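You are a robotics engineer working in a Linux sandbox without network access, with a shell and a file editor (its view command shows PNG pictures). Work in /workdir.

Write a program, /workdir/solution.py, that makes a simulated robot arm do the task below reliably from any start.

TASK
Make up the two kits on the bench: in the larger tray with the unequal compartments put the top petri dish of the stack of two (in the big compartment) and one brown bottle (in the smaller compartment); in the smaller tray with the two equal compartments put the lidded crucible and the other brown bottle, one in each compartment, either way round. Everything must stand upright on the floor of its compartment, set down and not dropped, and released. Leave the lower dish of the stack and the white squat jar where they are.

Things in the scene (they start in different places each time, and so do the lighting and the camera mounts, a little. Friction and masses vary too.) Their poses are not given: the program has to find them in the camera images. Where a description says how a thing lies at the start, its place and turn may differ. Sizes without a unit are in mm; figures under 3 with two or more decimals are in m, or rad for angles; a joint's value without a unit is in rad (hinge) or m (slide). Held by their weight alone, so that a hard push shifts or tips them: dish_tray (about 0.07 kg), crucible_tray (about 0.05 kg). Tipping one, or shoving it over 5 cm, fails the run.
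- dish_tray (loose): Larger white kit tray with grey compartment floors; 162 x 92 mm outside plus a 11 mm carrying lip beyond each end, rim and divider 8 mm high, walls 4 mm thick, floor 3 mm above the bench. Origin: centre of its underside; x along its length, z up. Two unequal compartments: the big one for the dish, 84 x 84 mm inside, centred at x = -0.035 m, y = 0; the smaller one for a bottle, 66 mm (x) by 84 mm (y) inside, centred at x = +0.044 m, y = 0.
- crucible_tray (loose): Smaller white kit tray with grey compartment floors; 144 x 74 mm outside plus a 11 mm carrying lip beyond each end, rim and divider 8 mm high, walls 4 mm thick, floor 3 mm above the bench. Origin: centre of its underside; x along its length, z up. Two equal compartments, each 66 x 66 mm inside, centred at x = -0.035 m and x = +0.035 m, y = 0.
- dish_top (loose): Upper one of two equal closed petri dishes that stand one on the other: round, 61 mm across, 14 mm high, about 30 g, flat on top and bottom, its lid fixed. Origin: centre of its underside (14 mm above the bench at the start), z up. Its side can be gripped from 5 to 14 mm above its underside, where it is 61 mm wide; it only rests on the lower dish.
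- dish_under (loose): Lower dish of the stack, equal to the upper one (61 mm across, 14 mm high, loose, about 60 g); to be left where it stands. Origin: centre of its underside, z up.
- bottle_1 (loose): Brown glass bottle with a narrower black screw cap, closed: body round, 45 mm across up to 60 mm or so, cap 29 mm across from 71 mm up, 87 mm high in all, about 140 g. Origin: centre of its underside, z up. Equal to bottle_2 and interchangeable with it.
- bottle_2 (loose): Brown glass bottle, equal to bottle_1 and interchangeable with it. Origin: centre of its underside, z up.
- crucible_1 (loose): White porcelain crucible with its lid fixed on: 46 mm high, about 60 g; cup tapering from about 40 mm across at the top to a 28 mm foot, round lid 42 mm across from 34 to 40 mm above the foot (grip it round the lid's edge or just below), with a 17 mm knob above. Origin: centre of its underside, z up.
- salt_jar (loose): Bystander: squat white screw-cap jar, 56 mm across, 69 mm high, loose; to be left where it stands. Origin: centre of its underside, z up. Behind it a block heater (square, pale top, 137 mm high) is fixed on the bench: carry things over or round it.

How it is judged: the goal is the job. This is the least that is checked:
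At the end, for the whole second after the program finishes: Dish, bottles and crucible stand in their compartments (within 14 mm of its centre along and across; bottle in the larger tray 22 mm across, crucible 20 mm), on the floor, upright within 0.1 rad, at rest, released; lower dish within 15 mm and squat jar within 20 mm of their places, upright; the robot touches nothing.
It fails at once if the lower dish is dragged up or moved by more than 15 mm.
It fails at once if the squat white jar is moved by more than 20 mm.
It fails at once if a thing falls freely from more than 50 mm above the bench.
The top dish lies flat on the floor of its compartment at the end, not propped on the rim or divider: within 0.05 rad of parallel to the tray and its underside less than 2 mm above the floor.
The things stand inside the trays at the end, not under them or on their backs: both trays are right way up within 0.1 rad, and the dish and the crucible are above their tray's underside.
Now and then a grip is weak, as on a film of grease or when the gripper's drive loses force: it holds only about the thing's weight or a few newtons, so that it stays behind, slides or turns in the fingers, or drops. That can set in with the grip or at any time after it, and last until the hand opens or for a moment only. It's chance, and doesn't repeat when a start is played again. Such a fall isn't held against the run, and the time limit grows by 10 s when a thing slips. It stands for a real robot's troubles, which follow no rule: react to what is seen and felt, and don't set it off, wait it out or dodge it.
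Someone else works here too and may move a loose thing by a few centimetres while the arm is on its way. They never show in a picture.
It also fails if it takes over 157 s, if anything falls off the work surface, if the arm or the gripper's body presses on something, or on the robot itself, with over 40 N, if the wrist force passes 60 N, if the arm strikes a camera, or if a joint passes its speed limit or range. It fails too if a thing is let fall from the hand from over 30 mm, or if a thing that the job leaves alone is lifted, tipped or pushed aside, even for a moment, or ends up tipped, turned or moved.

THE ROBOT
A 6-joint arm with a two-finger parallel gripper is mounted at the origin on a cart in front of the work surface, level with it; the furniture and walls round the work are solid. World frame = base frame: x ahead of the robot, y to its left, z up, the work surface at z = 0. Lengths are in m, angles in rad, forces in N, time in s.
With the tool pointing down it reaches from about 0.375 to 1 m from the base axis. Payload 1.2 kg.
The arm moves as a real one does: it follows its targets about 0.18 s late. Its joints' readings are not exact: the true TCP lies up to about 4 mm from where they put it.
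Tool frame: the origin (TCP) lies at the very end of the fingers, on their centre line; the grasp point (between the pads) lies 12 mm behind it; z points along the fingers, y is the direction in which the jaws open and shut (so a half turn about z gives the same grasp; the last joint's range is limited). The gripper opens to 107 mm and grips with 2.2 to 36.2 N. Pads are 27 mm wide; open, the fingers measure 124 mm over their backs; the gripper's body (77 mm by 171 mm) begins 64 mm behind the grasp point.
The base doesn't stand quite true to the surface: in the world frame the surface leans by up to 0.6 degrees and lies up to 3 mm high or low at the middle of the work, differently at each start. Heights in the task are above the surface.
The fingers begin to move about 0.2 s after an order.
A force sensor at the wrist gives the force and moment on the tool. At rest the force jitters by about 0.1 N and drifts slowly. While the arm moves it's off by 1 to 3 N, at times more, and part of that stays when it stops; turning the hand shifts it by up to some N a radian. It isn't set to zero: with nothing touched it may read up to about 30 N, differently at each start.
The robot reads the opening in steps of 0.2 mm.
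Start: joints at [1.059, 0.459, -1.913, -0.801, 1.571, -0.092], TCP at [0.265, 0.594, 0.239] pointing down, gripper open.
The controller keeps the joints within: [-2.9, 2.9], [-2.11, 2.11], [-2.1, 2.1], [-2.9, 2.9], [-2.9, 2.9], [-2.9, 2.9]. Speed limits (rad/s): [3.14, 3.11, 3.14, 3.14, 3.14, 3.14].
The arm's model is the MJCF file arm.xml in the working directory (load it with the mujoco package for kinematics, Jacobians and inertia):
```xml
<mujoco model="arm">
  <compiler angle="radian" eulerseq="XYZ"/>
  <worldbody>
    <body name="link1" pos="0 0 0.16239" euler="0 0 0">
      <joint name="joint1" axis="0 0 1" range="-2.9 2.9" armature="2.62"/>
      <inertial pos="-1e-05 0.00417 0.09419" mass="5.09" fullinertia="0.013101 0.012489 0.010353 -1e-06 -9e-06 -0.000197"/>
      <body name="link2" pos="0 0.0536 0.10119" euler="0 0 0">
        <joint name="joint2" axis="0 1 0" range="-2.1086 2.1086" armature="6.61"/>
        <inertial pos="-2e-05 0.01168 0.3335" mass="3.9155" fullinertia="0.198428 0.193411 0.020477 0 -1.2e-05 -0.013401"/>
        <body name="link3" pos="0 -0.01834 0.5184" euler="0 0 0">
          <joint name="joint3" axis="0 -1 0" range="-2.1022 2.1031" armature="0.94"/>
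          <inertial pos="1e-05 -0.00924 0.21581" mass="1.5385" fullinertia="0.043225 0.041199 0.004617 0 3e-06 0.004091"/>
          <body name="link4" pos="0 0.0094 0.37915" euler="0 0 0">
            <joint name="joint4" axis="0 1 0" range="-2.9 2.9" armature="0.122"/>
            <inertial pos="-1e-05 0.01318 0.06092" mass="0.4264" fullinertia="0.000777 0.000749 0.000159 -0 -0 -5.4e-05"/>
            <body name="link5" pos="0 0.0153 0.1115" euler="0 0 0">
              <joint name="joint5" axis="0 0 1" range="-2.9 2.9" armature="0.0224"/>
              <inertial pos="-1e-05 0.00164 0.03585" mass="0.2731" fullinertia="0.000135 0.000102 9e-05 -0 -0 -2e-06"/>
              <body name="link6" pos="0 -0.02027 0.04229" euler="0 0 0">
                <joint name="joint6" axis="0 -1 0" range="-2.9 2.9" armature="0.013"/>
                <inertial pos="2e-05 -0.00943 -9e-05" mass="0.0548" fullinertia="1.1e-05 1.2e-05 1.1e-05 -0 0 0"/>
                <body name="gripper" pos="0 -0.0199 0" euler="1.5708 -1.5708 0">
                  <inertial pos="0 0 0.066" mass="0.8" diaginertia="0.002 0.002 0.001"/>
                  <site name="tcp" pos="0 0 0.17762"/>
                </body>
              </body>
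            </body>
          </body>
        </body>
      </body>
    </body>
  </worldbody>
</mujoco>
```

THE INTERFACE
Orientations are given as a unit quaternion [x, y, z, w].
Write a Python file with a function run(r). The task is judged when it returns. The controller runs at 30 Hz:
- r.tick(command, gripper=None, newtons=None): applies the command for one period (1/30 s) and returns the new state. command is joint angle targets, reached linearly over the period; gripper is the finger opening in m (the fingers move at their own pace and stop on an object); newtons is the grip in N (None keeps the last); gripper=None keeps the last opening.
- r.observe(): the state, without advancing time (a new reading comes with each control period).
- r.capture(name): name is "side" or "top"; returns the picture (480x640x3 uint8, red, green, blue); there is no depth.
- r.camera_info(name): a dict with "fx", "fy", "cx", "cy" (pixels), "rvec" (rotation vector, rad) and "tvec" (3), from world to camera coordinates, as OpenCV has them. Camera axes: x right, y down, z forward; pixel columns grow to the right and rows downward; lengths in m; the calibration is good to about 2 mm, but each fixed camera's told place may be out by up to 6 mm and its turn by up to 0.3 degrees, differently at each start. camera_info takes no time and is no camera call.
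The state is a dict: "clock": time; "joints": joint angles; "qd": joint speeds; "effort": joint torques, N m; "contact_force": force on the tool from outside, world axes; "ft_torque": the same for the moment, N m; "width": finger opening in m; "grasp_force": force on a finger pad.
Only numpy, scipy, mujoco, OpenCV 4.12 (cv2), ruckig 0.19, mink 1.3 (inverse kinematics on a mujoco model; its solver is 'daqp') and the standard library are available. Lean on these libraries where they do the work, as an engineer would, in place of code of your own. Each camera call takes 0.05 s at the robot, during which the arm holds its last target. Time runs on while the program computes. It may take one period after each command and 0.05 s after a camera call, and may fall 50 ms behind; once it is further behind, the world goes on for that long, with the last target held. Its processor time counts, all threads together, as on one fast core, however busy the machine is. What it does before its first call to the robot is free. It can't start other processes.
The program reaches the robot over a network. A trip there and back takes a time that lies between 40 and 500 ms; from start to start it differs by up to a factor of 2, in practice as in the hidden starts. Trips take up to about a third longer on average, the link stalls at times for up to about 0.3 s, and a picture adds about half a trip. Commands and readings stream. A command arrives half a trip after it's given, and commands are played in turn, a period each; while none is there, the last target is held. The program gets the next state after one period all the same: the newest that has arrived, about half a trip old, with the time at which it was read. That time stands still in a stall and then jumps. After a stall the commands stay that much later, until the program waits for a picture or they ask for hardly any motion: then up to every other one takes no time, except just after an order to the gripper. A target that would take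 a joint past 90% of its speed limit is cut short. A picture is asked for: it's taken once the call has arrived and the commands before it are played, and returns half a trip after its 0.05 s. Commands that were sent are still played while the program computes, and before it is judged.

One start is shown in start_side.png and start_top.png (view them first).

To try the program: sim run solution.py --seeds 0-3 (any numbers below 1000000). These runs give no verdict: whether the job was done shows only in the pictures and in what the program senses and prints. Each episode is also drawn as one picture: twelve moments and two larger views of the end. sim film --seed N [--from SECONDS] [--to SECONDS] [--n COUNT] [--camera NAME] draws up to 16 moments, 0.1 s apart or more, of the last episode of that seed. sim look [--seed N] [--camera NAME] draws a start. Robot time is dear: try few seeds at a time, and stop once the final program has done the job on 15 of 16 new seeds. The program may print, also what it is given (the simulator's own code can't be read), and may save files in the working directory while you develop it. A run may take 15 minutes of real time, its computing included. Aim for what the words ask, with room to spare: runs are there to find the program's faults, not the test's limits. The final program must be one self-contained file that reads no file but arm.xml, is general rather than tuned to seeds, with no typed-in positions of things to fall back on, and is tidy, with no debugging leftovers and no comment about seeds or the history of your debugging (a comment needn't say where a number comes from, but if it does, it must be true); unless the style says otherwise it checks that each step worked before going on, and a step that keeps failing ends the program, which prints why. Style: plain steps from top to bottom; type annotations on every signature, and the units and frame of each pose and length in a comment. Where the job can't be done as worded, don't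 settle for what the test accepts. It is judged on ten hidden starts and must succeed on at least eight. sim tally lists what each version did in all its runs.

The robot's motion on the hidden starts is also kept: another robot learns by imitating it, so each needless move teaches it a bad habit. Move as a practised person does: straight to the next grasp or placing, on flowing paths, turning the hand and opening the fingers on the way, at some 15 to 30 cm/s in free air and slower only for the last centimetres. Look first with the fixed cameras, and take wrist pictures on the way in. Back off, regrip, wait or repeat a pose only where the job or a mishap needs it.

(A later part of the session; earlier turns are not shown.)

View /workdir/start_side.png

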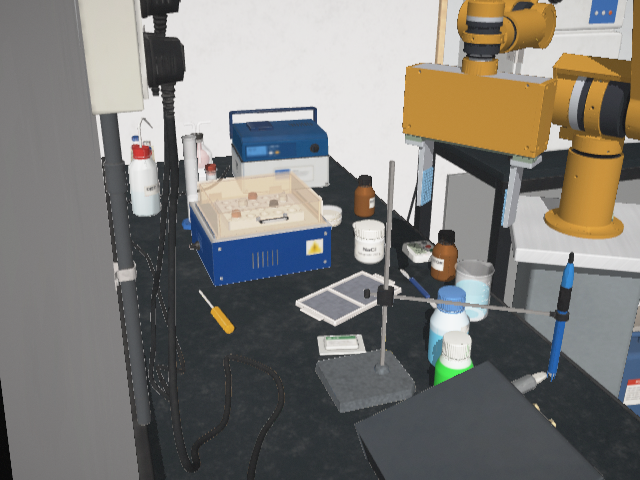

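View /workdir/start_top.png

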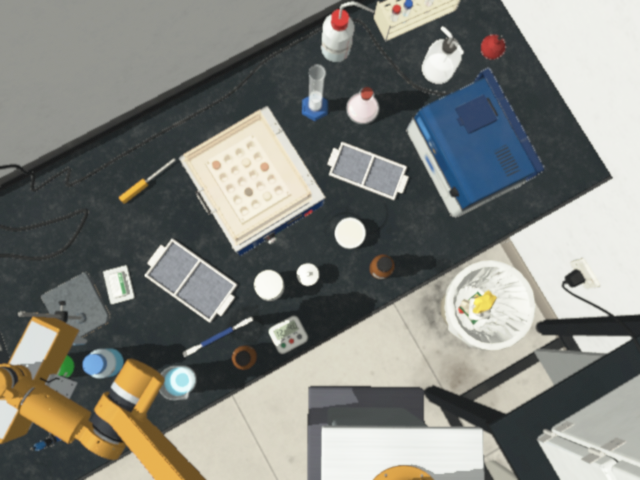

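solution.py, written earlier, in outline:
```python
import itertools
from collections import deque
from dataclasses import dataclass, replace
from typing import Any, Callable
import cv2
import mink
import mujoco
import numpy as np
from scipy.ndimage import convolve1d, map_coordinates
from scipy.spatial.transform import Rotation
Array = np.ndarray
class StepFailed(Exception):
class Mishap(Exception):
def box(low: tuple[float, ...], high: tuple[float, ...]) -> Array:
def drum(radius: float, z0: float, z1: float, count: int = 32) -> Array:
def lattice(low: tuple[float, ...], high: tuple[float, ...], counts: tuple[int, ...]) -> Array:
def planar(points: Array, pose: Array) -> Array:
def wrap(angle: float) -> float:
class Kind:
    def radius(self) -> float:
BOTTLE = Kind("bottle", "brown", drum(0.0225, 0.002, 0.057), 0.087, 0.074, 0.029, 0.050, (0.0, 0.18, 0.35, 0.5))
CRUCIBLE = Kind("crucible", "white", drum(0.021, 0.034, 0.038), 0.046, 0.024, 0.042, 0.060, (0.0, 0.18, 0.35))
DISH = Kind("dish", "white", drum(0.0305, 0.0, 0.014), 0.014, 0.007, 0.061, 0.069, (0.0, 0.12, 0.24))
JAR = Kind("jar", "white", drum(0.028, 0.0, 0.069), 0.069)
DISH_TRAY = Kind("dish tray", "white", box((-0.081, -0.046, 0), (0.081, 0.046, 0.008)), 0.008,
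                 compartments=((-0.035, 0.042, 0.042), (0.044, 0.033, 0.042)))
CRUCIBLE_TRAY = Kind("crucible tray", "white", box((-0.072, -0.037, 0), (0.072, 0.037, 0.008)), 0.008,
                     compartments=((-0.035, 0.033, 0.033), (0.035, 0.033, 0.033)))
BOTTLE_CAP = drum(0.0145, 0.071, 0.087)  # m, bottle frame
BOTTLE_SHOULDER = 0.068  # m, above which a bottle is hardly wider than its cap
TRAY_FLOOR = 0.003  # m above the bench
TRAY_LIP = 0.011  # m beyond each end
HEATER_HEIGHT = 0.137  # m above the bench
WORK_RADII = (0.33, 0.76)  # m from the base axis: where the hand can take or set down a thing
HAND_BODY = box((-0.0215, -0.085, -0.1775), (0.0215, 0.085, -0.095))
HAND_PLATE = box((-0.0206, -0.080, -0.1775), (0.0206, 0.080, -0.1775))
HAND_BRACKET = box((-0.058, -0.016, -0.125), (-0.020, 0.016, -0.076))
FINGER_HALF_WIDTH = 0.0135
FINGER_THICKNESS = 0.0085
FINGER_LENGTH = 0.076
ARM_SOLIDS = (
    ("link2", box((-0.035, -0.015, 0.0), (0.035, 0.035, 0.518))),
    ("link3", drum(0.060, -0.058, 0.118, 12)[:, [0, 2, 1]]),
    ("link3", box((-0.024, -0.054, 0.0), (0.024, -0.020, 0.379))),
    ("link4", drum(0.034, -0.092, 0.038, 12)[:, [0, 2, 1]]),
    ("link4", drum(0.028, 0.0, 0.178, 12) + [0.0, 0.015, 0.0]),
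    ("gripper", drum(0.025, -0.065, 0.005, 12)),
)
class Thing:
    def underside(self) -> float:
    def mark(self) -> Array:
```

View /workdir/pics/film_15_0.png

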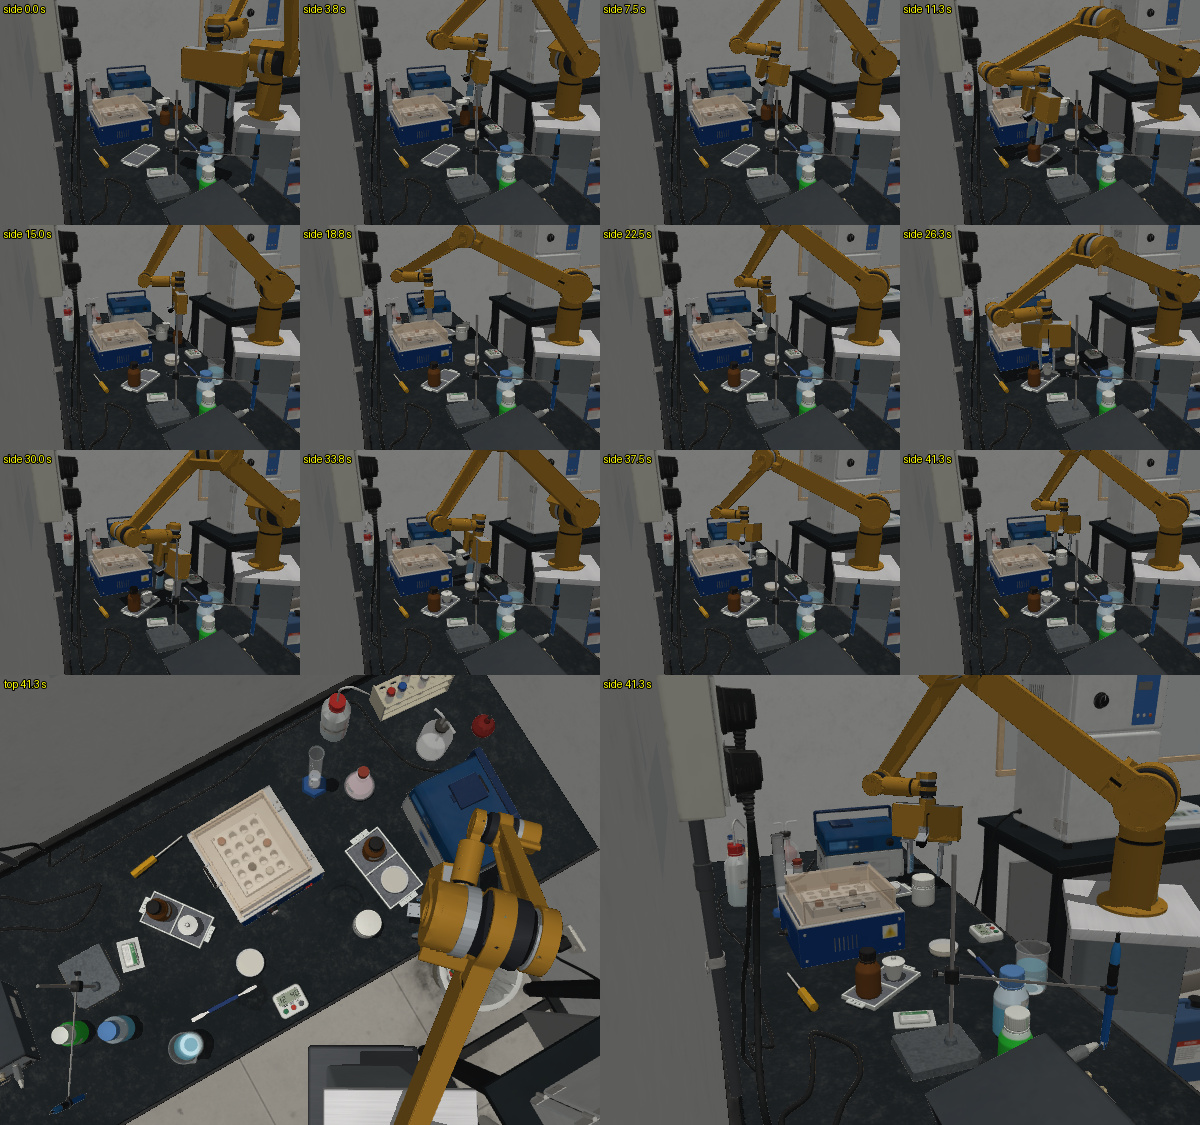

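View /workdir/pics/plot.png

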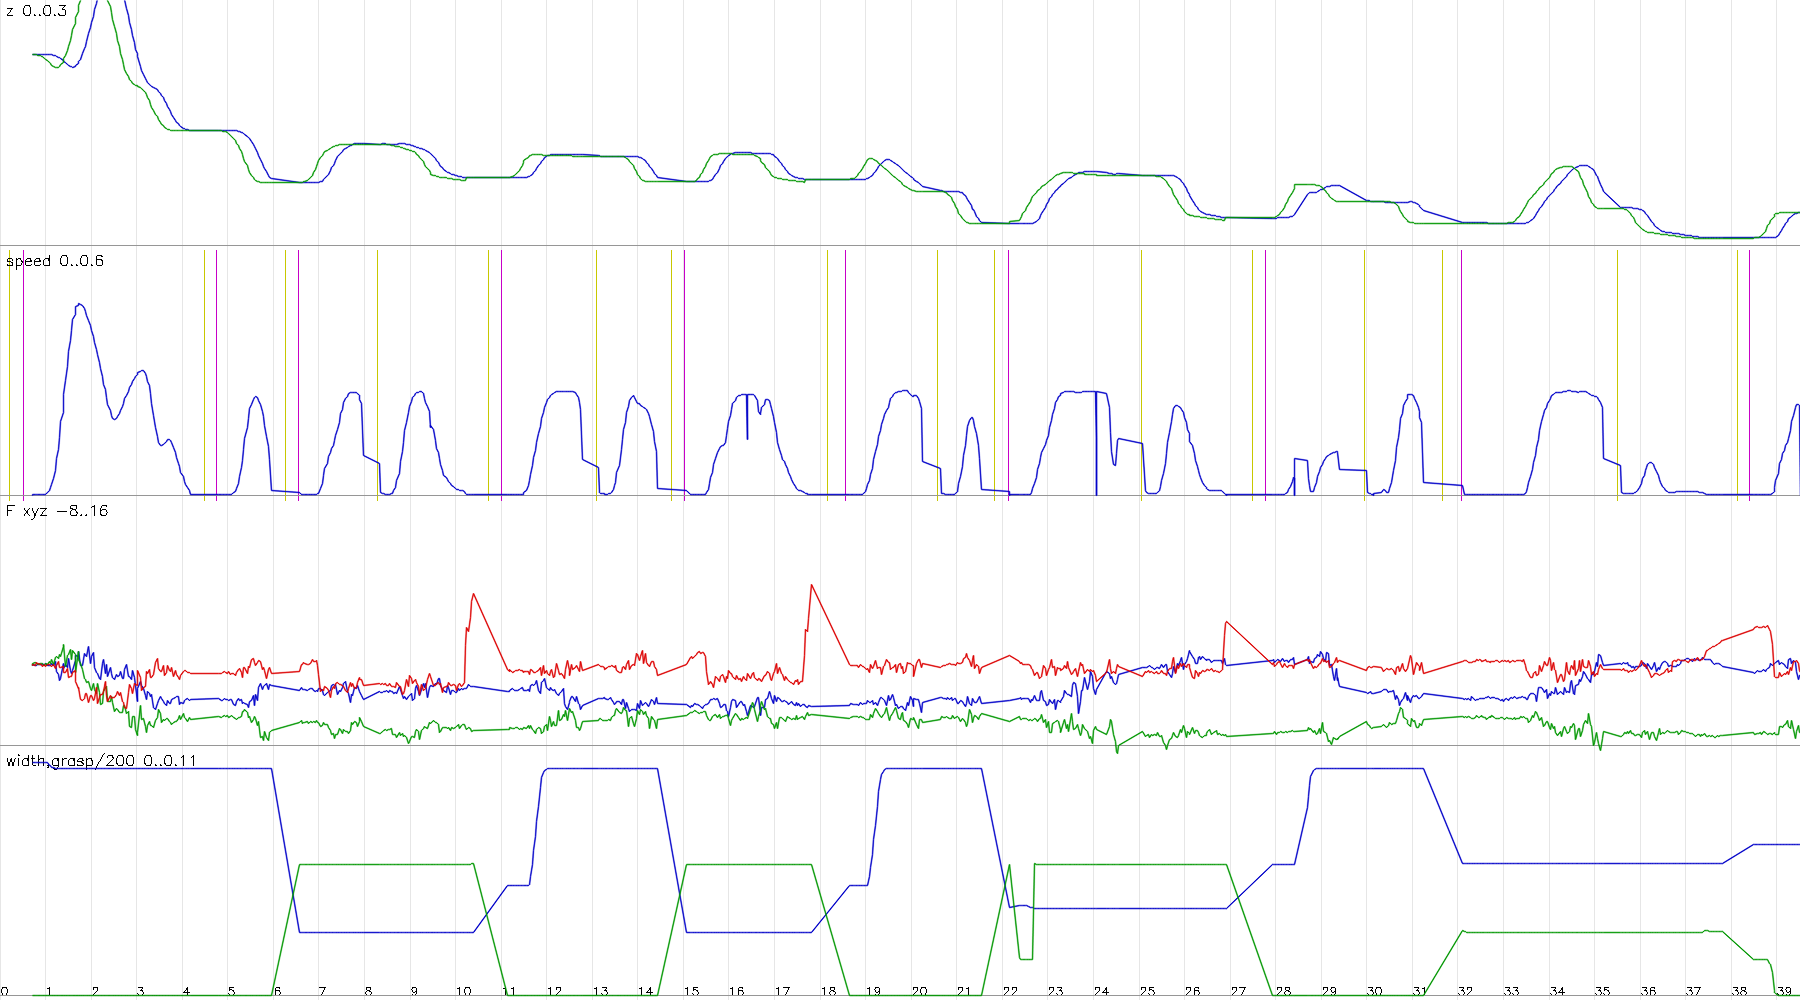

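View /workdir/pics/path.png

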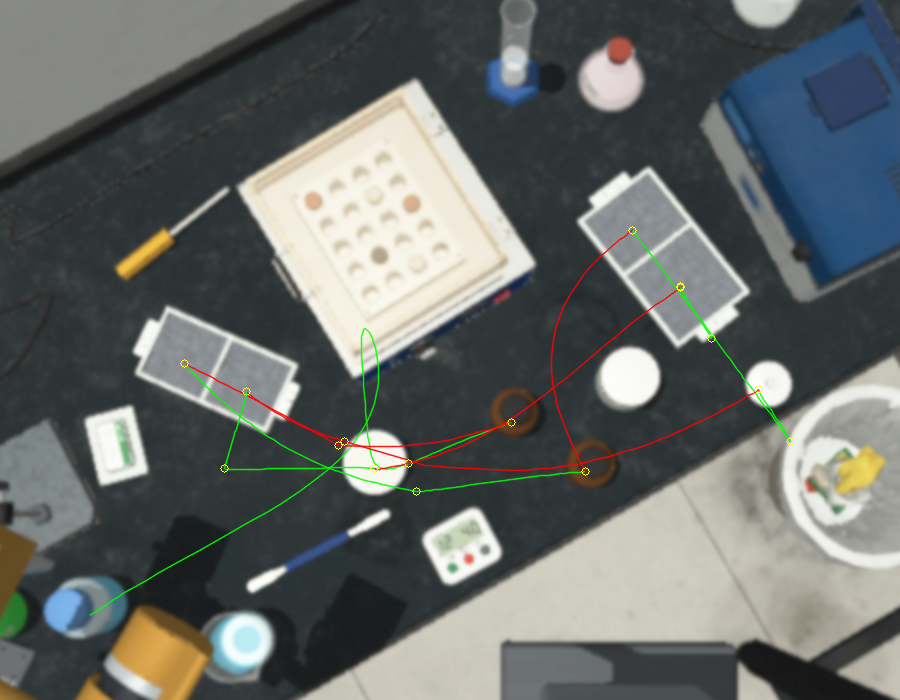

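```bash
cd /workdir; cat > dump.py <<'E'
import sys,pickle,numpy as np
from solution import *
np.set_printoptions(precision=1,suppress=True,linewidth=200)
m=Model()
log,pics,ev=pickle.load(open(f'data/r{sys.argv[1]}.pkl','rb'))
t0,t1=map(float,sys.argv[2:4]);st=int(sys.argv[4]) if len(sys.argv)>4 else 1
F0=None
for l in [l for l in log if t0<=l[1]['clock']<=t1][::st]:
    s=l[1];F0=s['contact_force'] if F0 is None else F0
    print(f"{s['clock']:.2f} cz {m.tool(l[0])[1][2]*1e3:.1f}",m.tool(s['joints'])[1]*1e3,s['contact_force']-F0,f"w {s['width']*1e3:.1f} g {s['grasp_force']:.1f}",l[2] if l[2] is not None else '')
E
python dump.py 0.21035 36.2 39.2; python dump.py 0.21035 9.6 10.5;  python dump.py 0.20431 32.7 33.6
```

```text
36.21 cz 15.6 [591.3  10.7  33.3] [0. 0. 0.] w 60.2 g 5.8 
36.26 cz 15.3 [591.3  10.7  29.1] [-0.3  0.7 -0.5] w 60.2 g 5.8 
36.29 cz 15.0 [591.1  10.8  26.4] [ 0.1  0.7 -0.3] w 60.2 g 5.8 
36.32 cz 14.8 [591.1  10.8  24.6] [ 0.4  0.3 -0.1] w 60.2 g 5.8 
36.35 cz 14.5 [591.   10.9  22.4] [-0.5 -0.1 -0.1] w 60.2 g 5.8 
36.39 cz 14.2 [590.9  11.   20.2] [-0.1  0.7 -0.3] w 60.2 g 5.8 
36.42 cz 14.0 [590.9  11.   19.1] [-0.3  1.1 -0.3] w 60.2 g 5.8 
36.45 cz 13.7 [590.9  11.1  18. ] [-0.   0.5 -0.2] w 60.2 g 5.8 
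36.48 cz 13.4 [591.   11.1  17.1] [ 0.4  0.7 -0.1] w 60.2 g 5.8 
36.52 cz 13.2 [591.1  11.2  16.4] [0.6 0.6 0. ] w 60.2 g 5.8 
36.55 cz 12.9 [591.1  11.2  16.1] [0.5 0.7 0.2] w 60.2 g 5.8 
36.59 cz 12.6 [591.2  11.2  15.7] [0.3 0.9 0.4] w 60.2 g 5.8 
36.62 cz 12.4 [591.3  11.2  15.5] [0.  0.8 0. ] w 60.2 g 5.8 
36.66 cz 12.1 [591.4  11.2  15.2] [0.1 0.7 0.1] w 60.2 g 5.8 
36.68 cz 11.8 [591.4  11.2  15.1] [0.1 0.7 0.1] w 60.2 g 5.8 
36.72 cz 11.6 [591.5  11.3  14.8] [-0.   0.7  1. ] w 60.2 g 5.8 
36.76 cz 11.3 [591.5  11.3  14.6] [0.  0.7 1.2] w 60.2 g 5.8 
36.79 cz 11.0 [591.5  11.3  14.3] [0.1 0.8 1.1] w 60.2 g 5.8 
36.83 cz 10.8 [591.5  11.3  14. ] [0.2 0.8 1.3] w 60.2 g 5.8 
36.84 cz 10.5 [591.5  11.3  13.9] [0.1 0.5 1.3] w 60.2 g 5.8 
36.89 cz 10.2 [591.5  11.3  13.4] [0.3 0.7 1.2] w 60.2 g 5.8 
36.92 cz 10.0 [591.5  11.3  13.2] [0.6 0.9 1.2] w 60.2 g 5.8 
36.94 cz 9.7 [591.5  11.3  12.9] [0.6 0.8 1.2] w 60.2 g 5.8 
36.99 cz 9.5 [591.5  11.3  12.5] [0.7 0.8 1.2] w 60.4 g 5.8 
37.02 cz 9.3 [591.5  11.3  12.2] [0.8 0.8 1.1] w 60.4 g 5.8 
37.06 cz 9.1 [591.5  11.3  11.8] [0.8 0.7 0.9] w 60.4 g 5.8 
37.09 cz 9.0 [591.5  11.3  11.6] [0.7 0.6 1.1] w 60.4 g 5.8 
37.12 cz 8.9 [591.5  11.3  11.3] [0.6 0.6 1.2] w 60.4 g 5.8 
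37.15 cz 8.8 [591.5  11.3  11.1] [0.5 0.6 1.3] w 60.4 g 5.8 
37.19 cz 8.7 [591.4  11.3  10.7] [0.8 0.4 1.2] w 60.4 g 5.8 
37.23 cz 8.7 [591.4  11.3  10.4] [0.7 0.3 1.2] w 60.4 g 5.8 
37.26 cz 8.7 [591.4  11.3  10.2] [0.7 0.5 1.5] w 60.4 g 5.8 
37.29 cz 8.7 [591.4  11.3   9.9] [0.6 0.5 1.2] w 60.4 g 5.8 
37.33 cz 8.7 [591.4  11.3   9.7] [0.7 0.3 1.1] w 60.4 g 5.8 
37.34 cz 8.7 [591.4  11.3   9.6] [0.7 0.5 1.3] w 60.4 g 5.8 
37.38 cz 8.7 [591.4  11.3   9.4] [0.9 0.4 1.3] w 60.4 g 5.8 
37.42 cz 8.7 [591.4  11.3   9.2] [0.7 0.6 1.6] w 60.4 g 5.9 
37.46 cz 8.7 [591.3  11.3   9.1] [0.7 0.3 2.2] w 60.4 g 5.9 
37.48 cz 8.7 [591.3  11.3   9. ] [0.7 0.3 2.2] w 60.4 g 5.9 
37.52 cz 8.7 [591.3  11.3   9. ] [0.7 0.4 2.3] w 60.4 g 5.8 
37.55 cz 8.7 [591.3  11.3   9. ] [0.7 0.4 2.4] w 60.4 g 5.8 
37.58 cz 8.7 [591.3  11.3   9. ] [0.4 0.4 2.6] w 60.4 g 5.8 
37.62 cz 8.7 [591.3  11.3   9. ] [0.2 0.2 2.6] w 60.4 g 5.8 
37.66 cz 8.7 [591.3  11.3   9. ] [0.3 0.2 2.7] w 60.4 g 5.8 
37.69 cz 8.7 [591.3  11.3   9. ] [0.3 0.4 2.8] w 60.4 g 5.8 0.069
37.73 cz 8.7 [591.3  11.3   9. ] [0.3 0.3 2.9] w 60.4 g 5.8 
37.76 cz 8.7 [591.3  11.3   8.9] [0.2 0.4 3. ] w 60.4 g 5.8 
37.79 cz 8.7 [591.3  11.3   8.9] [0.1 0.4 3.2] w 60.4 g 5.8 
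37.81 cz 8.7 [591.3  11.3   8.9] [0.  0.4 3.2] w 60.4 g 5.8 
38.48 cz 8.7 [591.4  11.4   8.8] [-0.6  0.7  4.3] w 68.9 g 3.2 
38.52 cz 8.8 [591.4  11.4   8.8] [-0.6  0.5  4.4] w 68.9 g 3.2 
38.58 cz 9.1 [591.4  11.4   8.8] [-0.4  0.6  4.6] w 68.9 g 3.2 
38.61 cz 9.8 [591.4  11.4   8.8] [-0.5  0.6  4.5] w 68.9 g 3.2 
38.63 cz 10.8 [591.4  11.4   8.8] [-0.5  0.7  4.5] w 68.9 g 3.2 
38.67 cz 12.4 [591.4  11.4   8.8] [-0.5  0.5  4.5] w 68.9 g 3.2 
38.71 cz 14.6 [591.4  11.4   8.8] [-0.3  0.8  4.6] w 68.9 g 3.2 
38.74 cz 17.3 [591.4  11.4   8.8] [-0.5  0.7  4.5] w 68.9 g 3.2 
38.77 cz 20.5 [591.4  11.4   8.8] [-0.3  0.6  4.6] w 68.9 g 3.2 
38.79 cz 23.9 [591.4  11.4   8.8] [-0.2  0.5  4.6] w 68.9 g 3.2 
38.84 cz 27.4 [591.4  11.4   8.8] [-0.   0.6  4.2] w 68.9 g 2.9 
38.87 cz 30.6 [591.3  11.4   8.8] [0.3 0.7 4.1] w 68.9 g 2.8 
38.90 cz 33.5 [591.3  11.4   8.9] [0.1 0.5 2.8] w 69.0 g 2.0 
38.94 cz 35.9 [591.1  11.3   9.1] [ 0.3  0.7 -0.5] w 69.0 g 0.4 
38.95 cz 37.7 [591.1  11.3   9.2] [ 0.3  0.6 -0.4] w 69.0 g 0.2 
38.98 cz 38.9 [591.   11.3   9.7] [ 0.4  0.5 -0.5] w 69.0 g 0.2 
39.03 cz 39.7 [590.6  11.3  12.2] [ 0.6  0.5 -0.5] w 69.0 g 0.0 
39.07 cz 40.1 [590.4  11.3  14.5] [0.2 1.3 0. ] w 69.0 g 0.0 
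39.11 cz 40.3 [589.8  11.1  18. ] [ 0.4  1.3 -0.5] w 69.0 g 0.0 
39.13 cz 40.3 [589.3  10.8  20.4] [ 0.3  1.2 -0.3] w 69.0 g 0.0 
39.17 cz 40.3 [587.6   9.9  24.4] [ 0.2  1.5 -0.1] w 69.0 g 0.0 
39.20 cz 40.3 [586.1   9.1  26.9] [ 0.   1.5 -0.2] w 69.0 g 0.0 
9.62 cz 85.2 [509.5 504.3 103. ] [0. 0. 0.] w 28.5 g 12.0 
9.64 cz 84.9 [510.1 505.6 101. ] [ 0.  -0.7 -0.2] w 28.5 g 12.0 
9.68 cz 84.6 [510.6 506.8  98.5] [-0.7 -0.7 -0.1] w 28.5 g 12.0 
9.71 cz 84.3 [511.1 507.6  96.3] [-1.1 -0.2 -1. ] w 28.5 g 12.0 
9.74 cz 84.0 [511.3 508.   94.6] [-1.1 -0.3 -0.5] w 28.5 g 12.0 
9.79 cz 83.8 [511.7 508.4  92.5] [-1.4 -0.3 -0.3] w 28.5 g 12.0 
9.82 cz 83.5 [512.  508.7  91.2] [-0.6 -0.4 -0.4] w 28.5 g 12.0 
9.85 cz 83.2 [512.2 508.8  90.3] [-0.9 -0.3  0. ] w 28.5 g 12.0 
9.89 cz 83.0 [512.4 509.   89. ] [-1.5 -0.6 -0.3] w 28.5 g 12.0 
9.92 cz 82.7 [512.5 509.1  88.4] [-1.1 -0.2 -0.3] w 28.5 g 12.0 
9.95 cz 82.4 [512.6 509.2  87.6] [-1.2 -0.4 -0.2] w 28.5 g 12.0 
9.99 cz 82.2 [512.7 509.3  86.9] [-1.4 -0.3 -0.3] w 28.5 g 12.0 
10.03 cz 81.9 [512.8 509.3  86.4] [-1.3 -0.2 -0.8] w 28.5 g 12.0 
10.06 cz 81.6 [512.8 509.4  85.9] [-1.  -0.  -0.2] w 28.5 g 12.0 
10.09 cz 81.4 [512.9 509.4  85.5] [-1.1 -0.3 -0.1] w 28.5 g 12.0 
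10.12 cz 81.1 [512.9 509.4  85.1] [-1.  -0.  -0.4] w 28.5 g 12.0 
10.16 cz 80.8 [513.  509.5  84.8] [-1.1 -0.  -0.2] w 28.5 g 12.0 
10.19 cz 80.6 [513.  509.5  84.4] [-1.  0. -0.] w 28.5 g 12.0 
10.22 cz 80.3 [513.  509.5  84.2] [-1.  -0.3  3.7] w 28.5 g 12.0 
10.25 cz 84.2 [513.  509.5  84.2] [-1.  -0.5  5.5] w 28.5 g 12.0 0.05
10.28 cz 84.2 [513.  509.5  84.2] [-0.5 -0.3  5.2] w 28.5 g 12.0 
10.32 cz 84.2 [513.1 509.5  84.2] [-0.8 -0.4  6.5] w 28.5 g 12.0 
10.36 cz 84.2 [513.1 509.5  84.1] [-0.8 -0.7  8.1] w 28.5 g 12.0 
10.39 cz 84.2 [513.1 509.5  84.1] [-0.8 -0.6  8.9] w 28.5 g 12.0 
32.73 cz 17.7 [434.2 382.9  50. ] [0. 0. 0.] w 59.9 g 12.0 
32.75 cz 16.7 [433.7 385.4  46.5] [-0.8  0.   0.5] w 59.9 g 12.0 
32.78 cz 16.0 [433.2 388.1  42. ] [-0.4  0.8  0.1] w 59.9 g 12.0 
32.83 cz 15.5 [432.8 390.5  37.1] [ 0.1  0.1 -0.6] w 59.9 g 12.0 
32.86 cz 15.2 [432.6 391.9  33.6] [-0.3  0.2  0.4] w 59.9 g 12.0 
32.89 cz 14.9 [432.6 392.8  30.5] [-0.1  0.6  0.2] w 59.9 g 12.0 
32.92 cz 14.7 [432.6 393.4  27.7] [0.  0.2 0. ] w 59.9 g 12.0 
32.96 cz 14.4 [432.7 393.8  25.2] [-0.3  0.2 -0.1] w 59.9 g 12.0 
32.99 cz 14.1 [432.9 394.   23.1] [-0.9  0.2  0.1] w 59.9 g 12.0 
33.02 cz 13.9 [433.  394.1  21.3] [-0.5  0.2 -0. ] w 59.9 g 12.0 
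33.06 cz 13.6 [433.1 394.2  19.8] [-0.6 -0.3 -0.2] w 59.9 g 12.0 
33.10 cz 13.3 [433.2 394.3  18.3] [-0.5 -0.2 -0.4] w 59.9 g 12.0 
33.12 cz 13.1 [433.3 394.4  17.7] [-0.6 -0.1 -0.4] w 59.9 g 12.0 
33.16 cz 12.8 [433.3 394.4  17. ] [-0.4 -0.  -0.1] w 59.9 g 12.0 
33.19 cz 12.5 [433.4 394.5  16.5] [-0.2 -0.1 -0.1] w 59.9 g 12.0 
33.23 cz 12.3 [433.4 394.5  16. ] [-0.3 -0.3  0.3] w 59.9 g 12.0 
33.25 cz 12.0 [433.5 394.6  15.8] [-0.2 -0.3  0.3] w 59.9 g 12.0 
33.27 cz 11.7 [433.5 394.6  15.5] [-0.2 -0.2  0. ] w 59.9 g 12.0 
33.33 cz 11.5 [433.5 394.7  15. ] [-0.2 -0.2  0.2] w 59.9 g 12.0 
33.35 cz 11.2 [433.5 394.8  14.8] [-0.3 -0.2 -0.1] w 59.9 g 12.0 
33.38 cz 10.9 [433.4 394.8  14.5] [-0.4 -0.3 -0.1] w 59.9 g 12.0 
33.42 cz 10.7 [433.4 394.8  14.1] [-0.  -0.3  2.8] w 59.9 g 12.0 
33.47 cz 14.1 [433.4 394.8  14. ] [-0.5 -1.4  7. ] w 60.1 g 12.0 0.069
33.49 cz 14.1 [433.4 394.8  14. ] [-0.7 -1.6  7.5] w 60.1 g 12.0 
33.52 cz 14.1 [433.4 394.8  14. ] [-0.8 -1.6  8.6] w 60.1 g 12.0 
33.55 cz 14.1 [433.4 394.8  14. ] [-0.8 -1.7  9.6] w 60.1 g 12.0 
33.58 cz 14.1 [433.4 394.8  13.9] [-1.  -2.2 10.7] w 60.1 g 12.0
```

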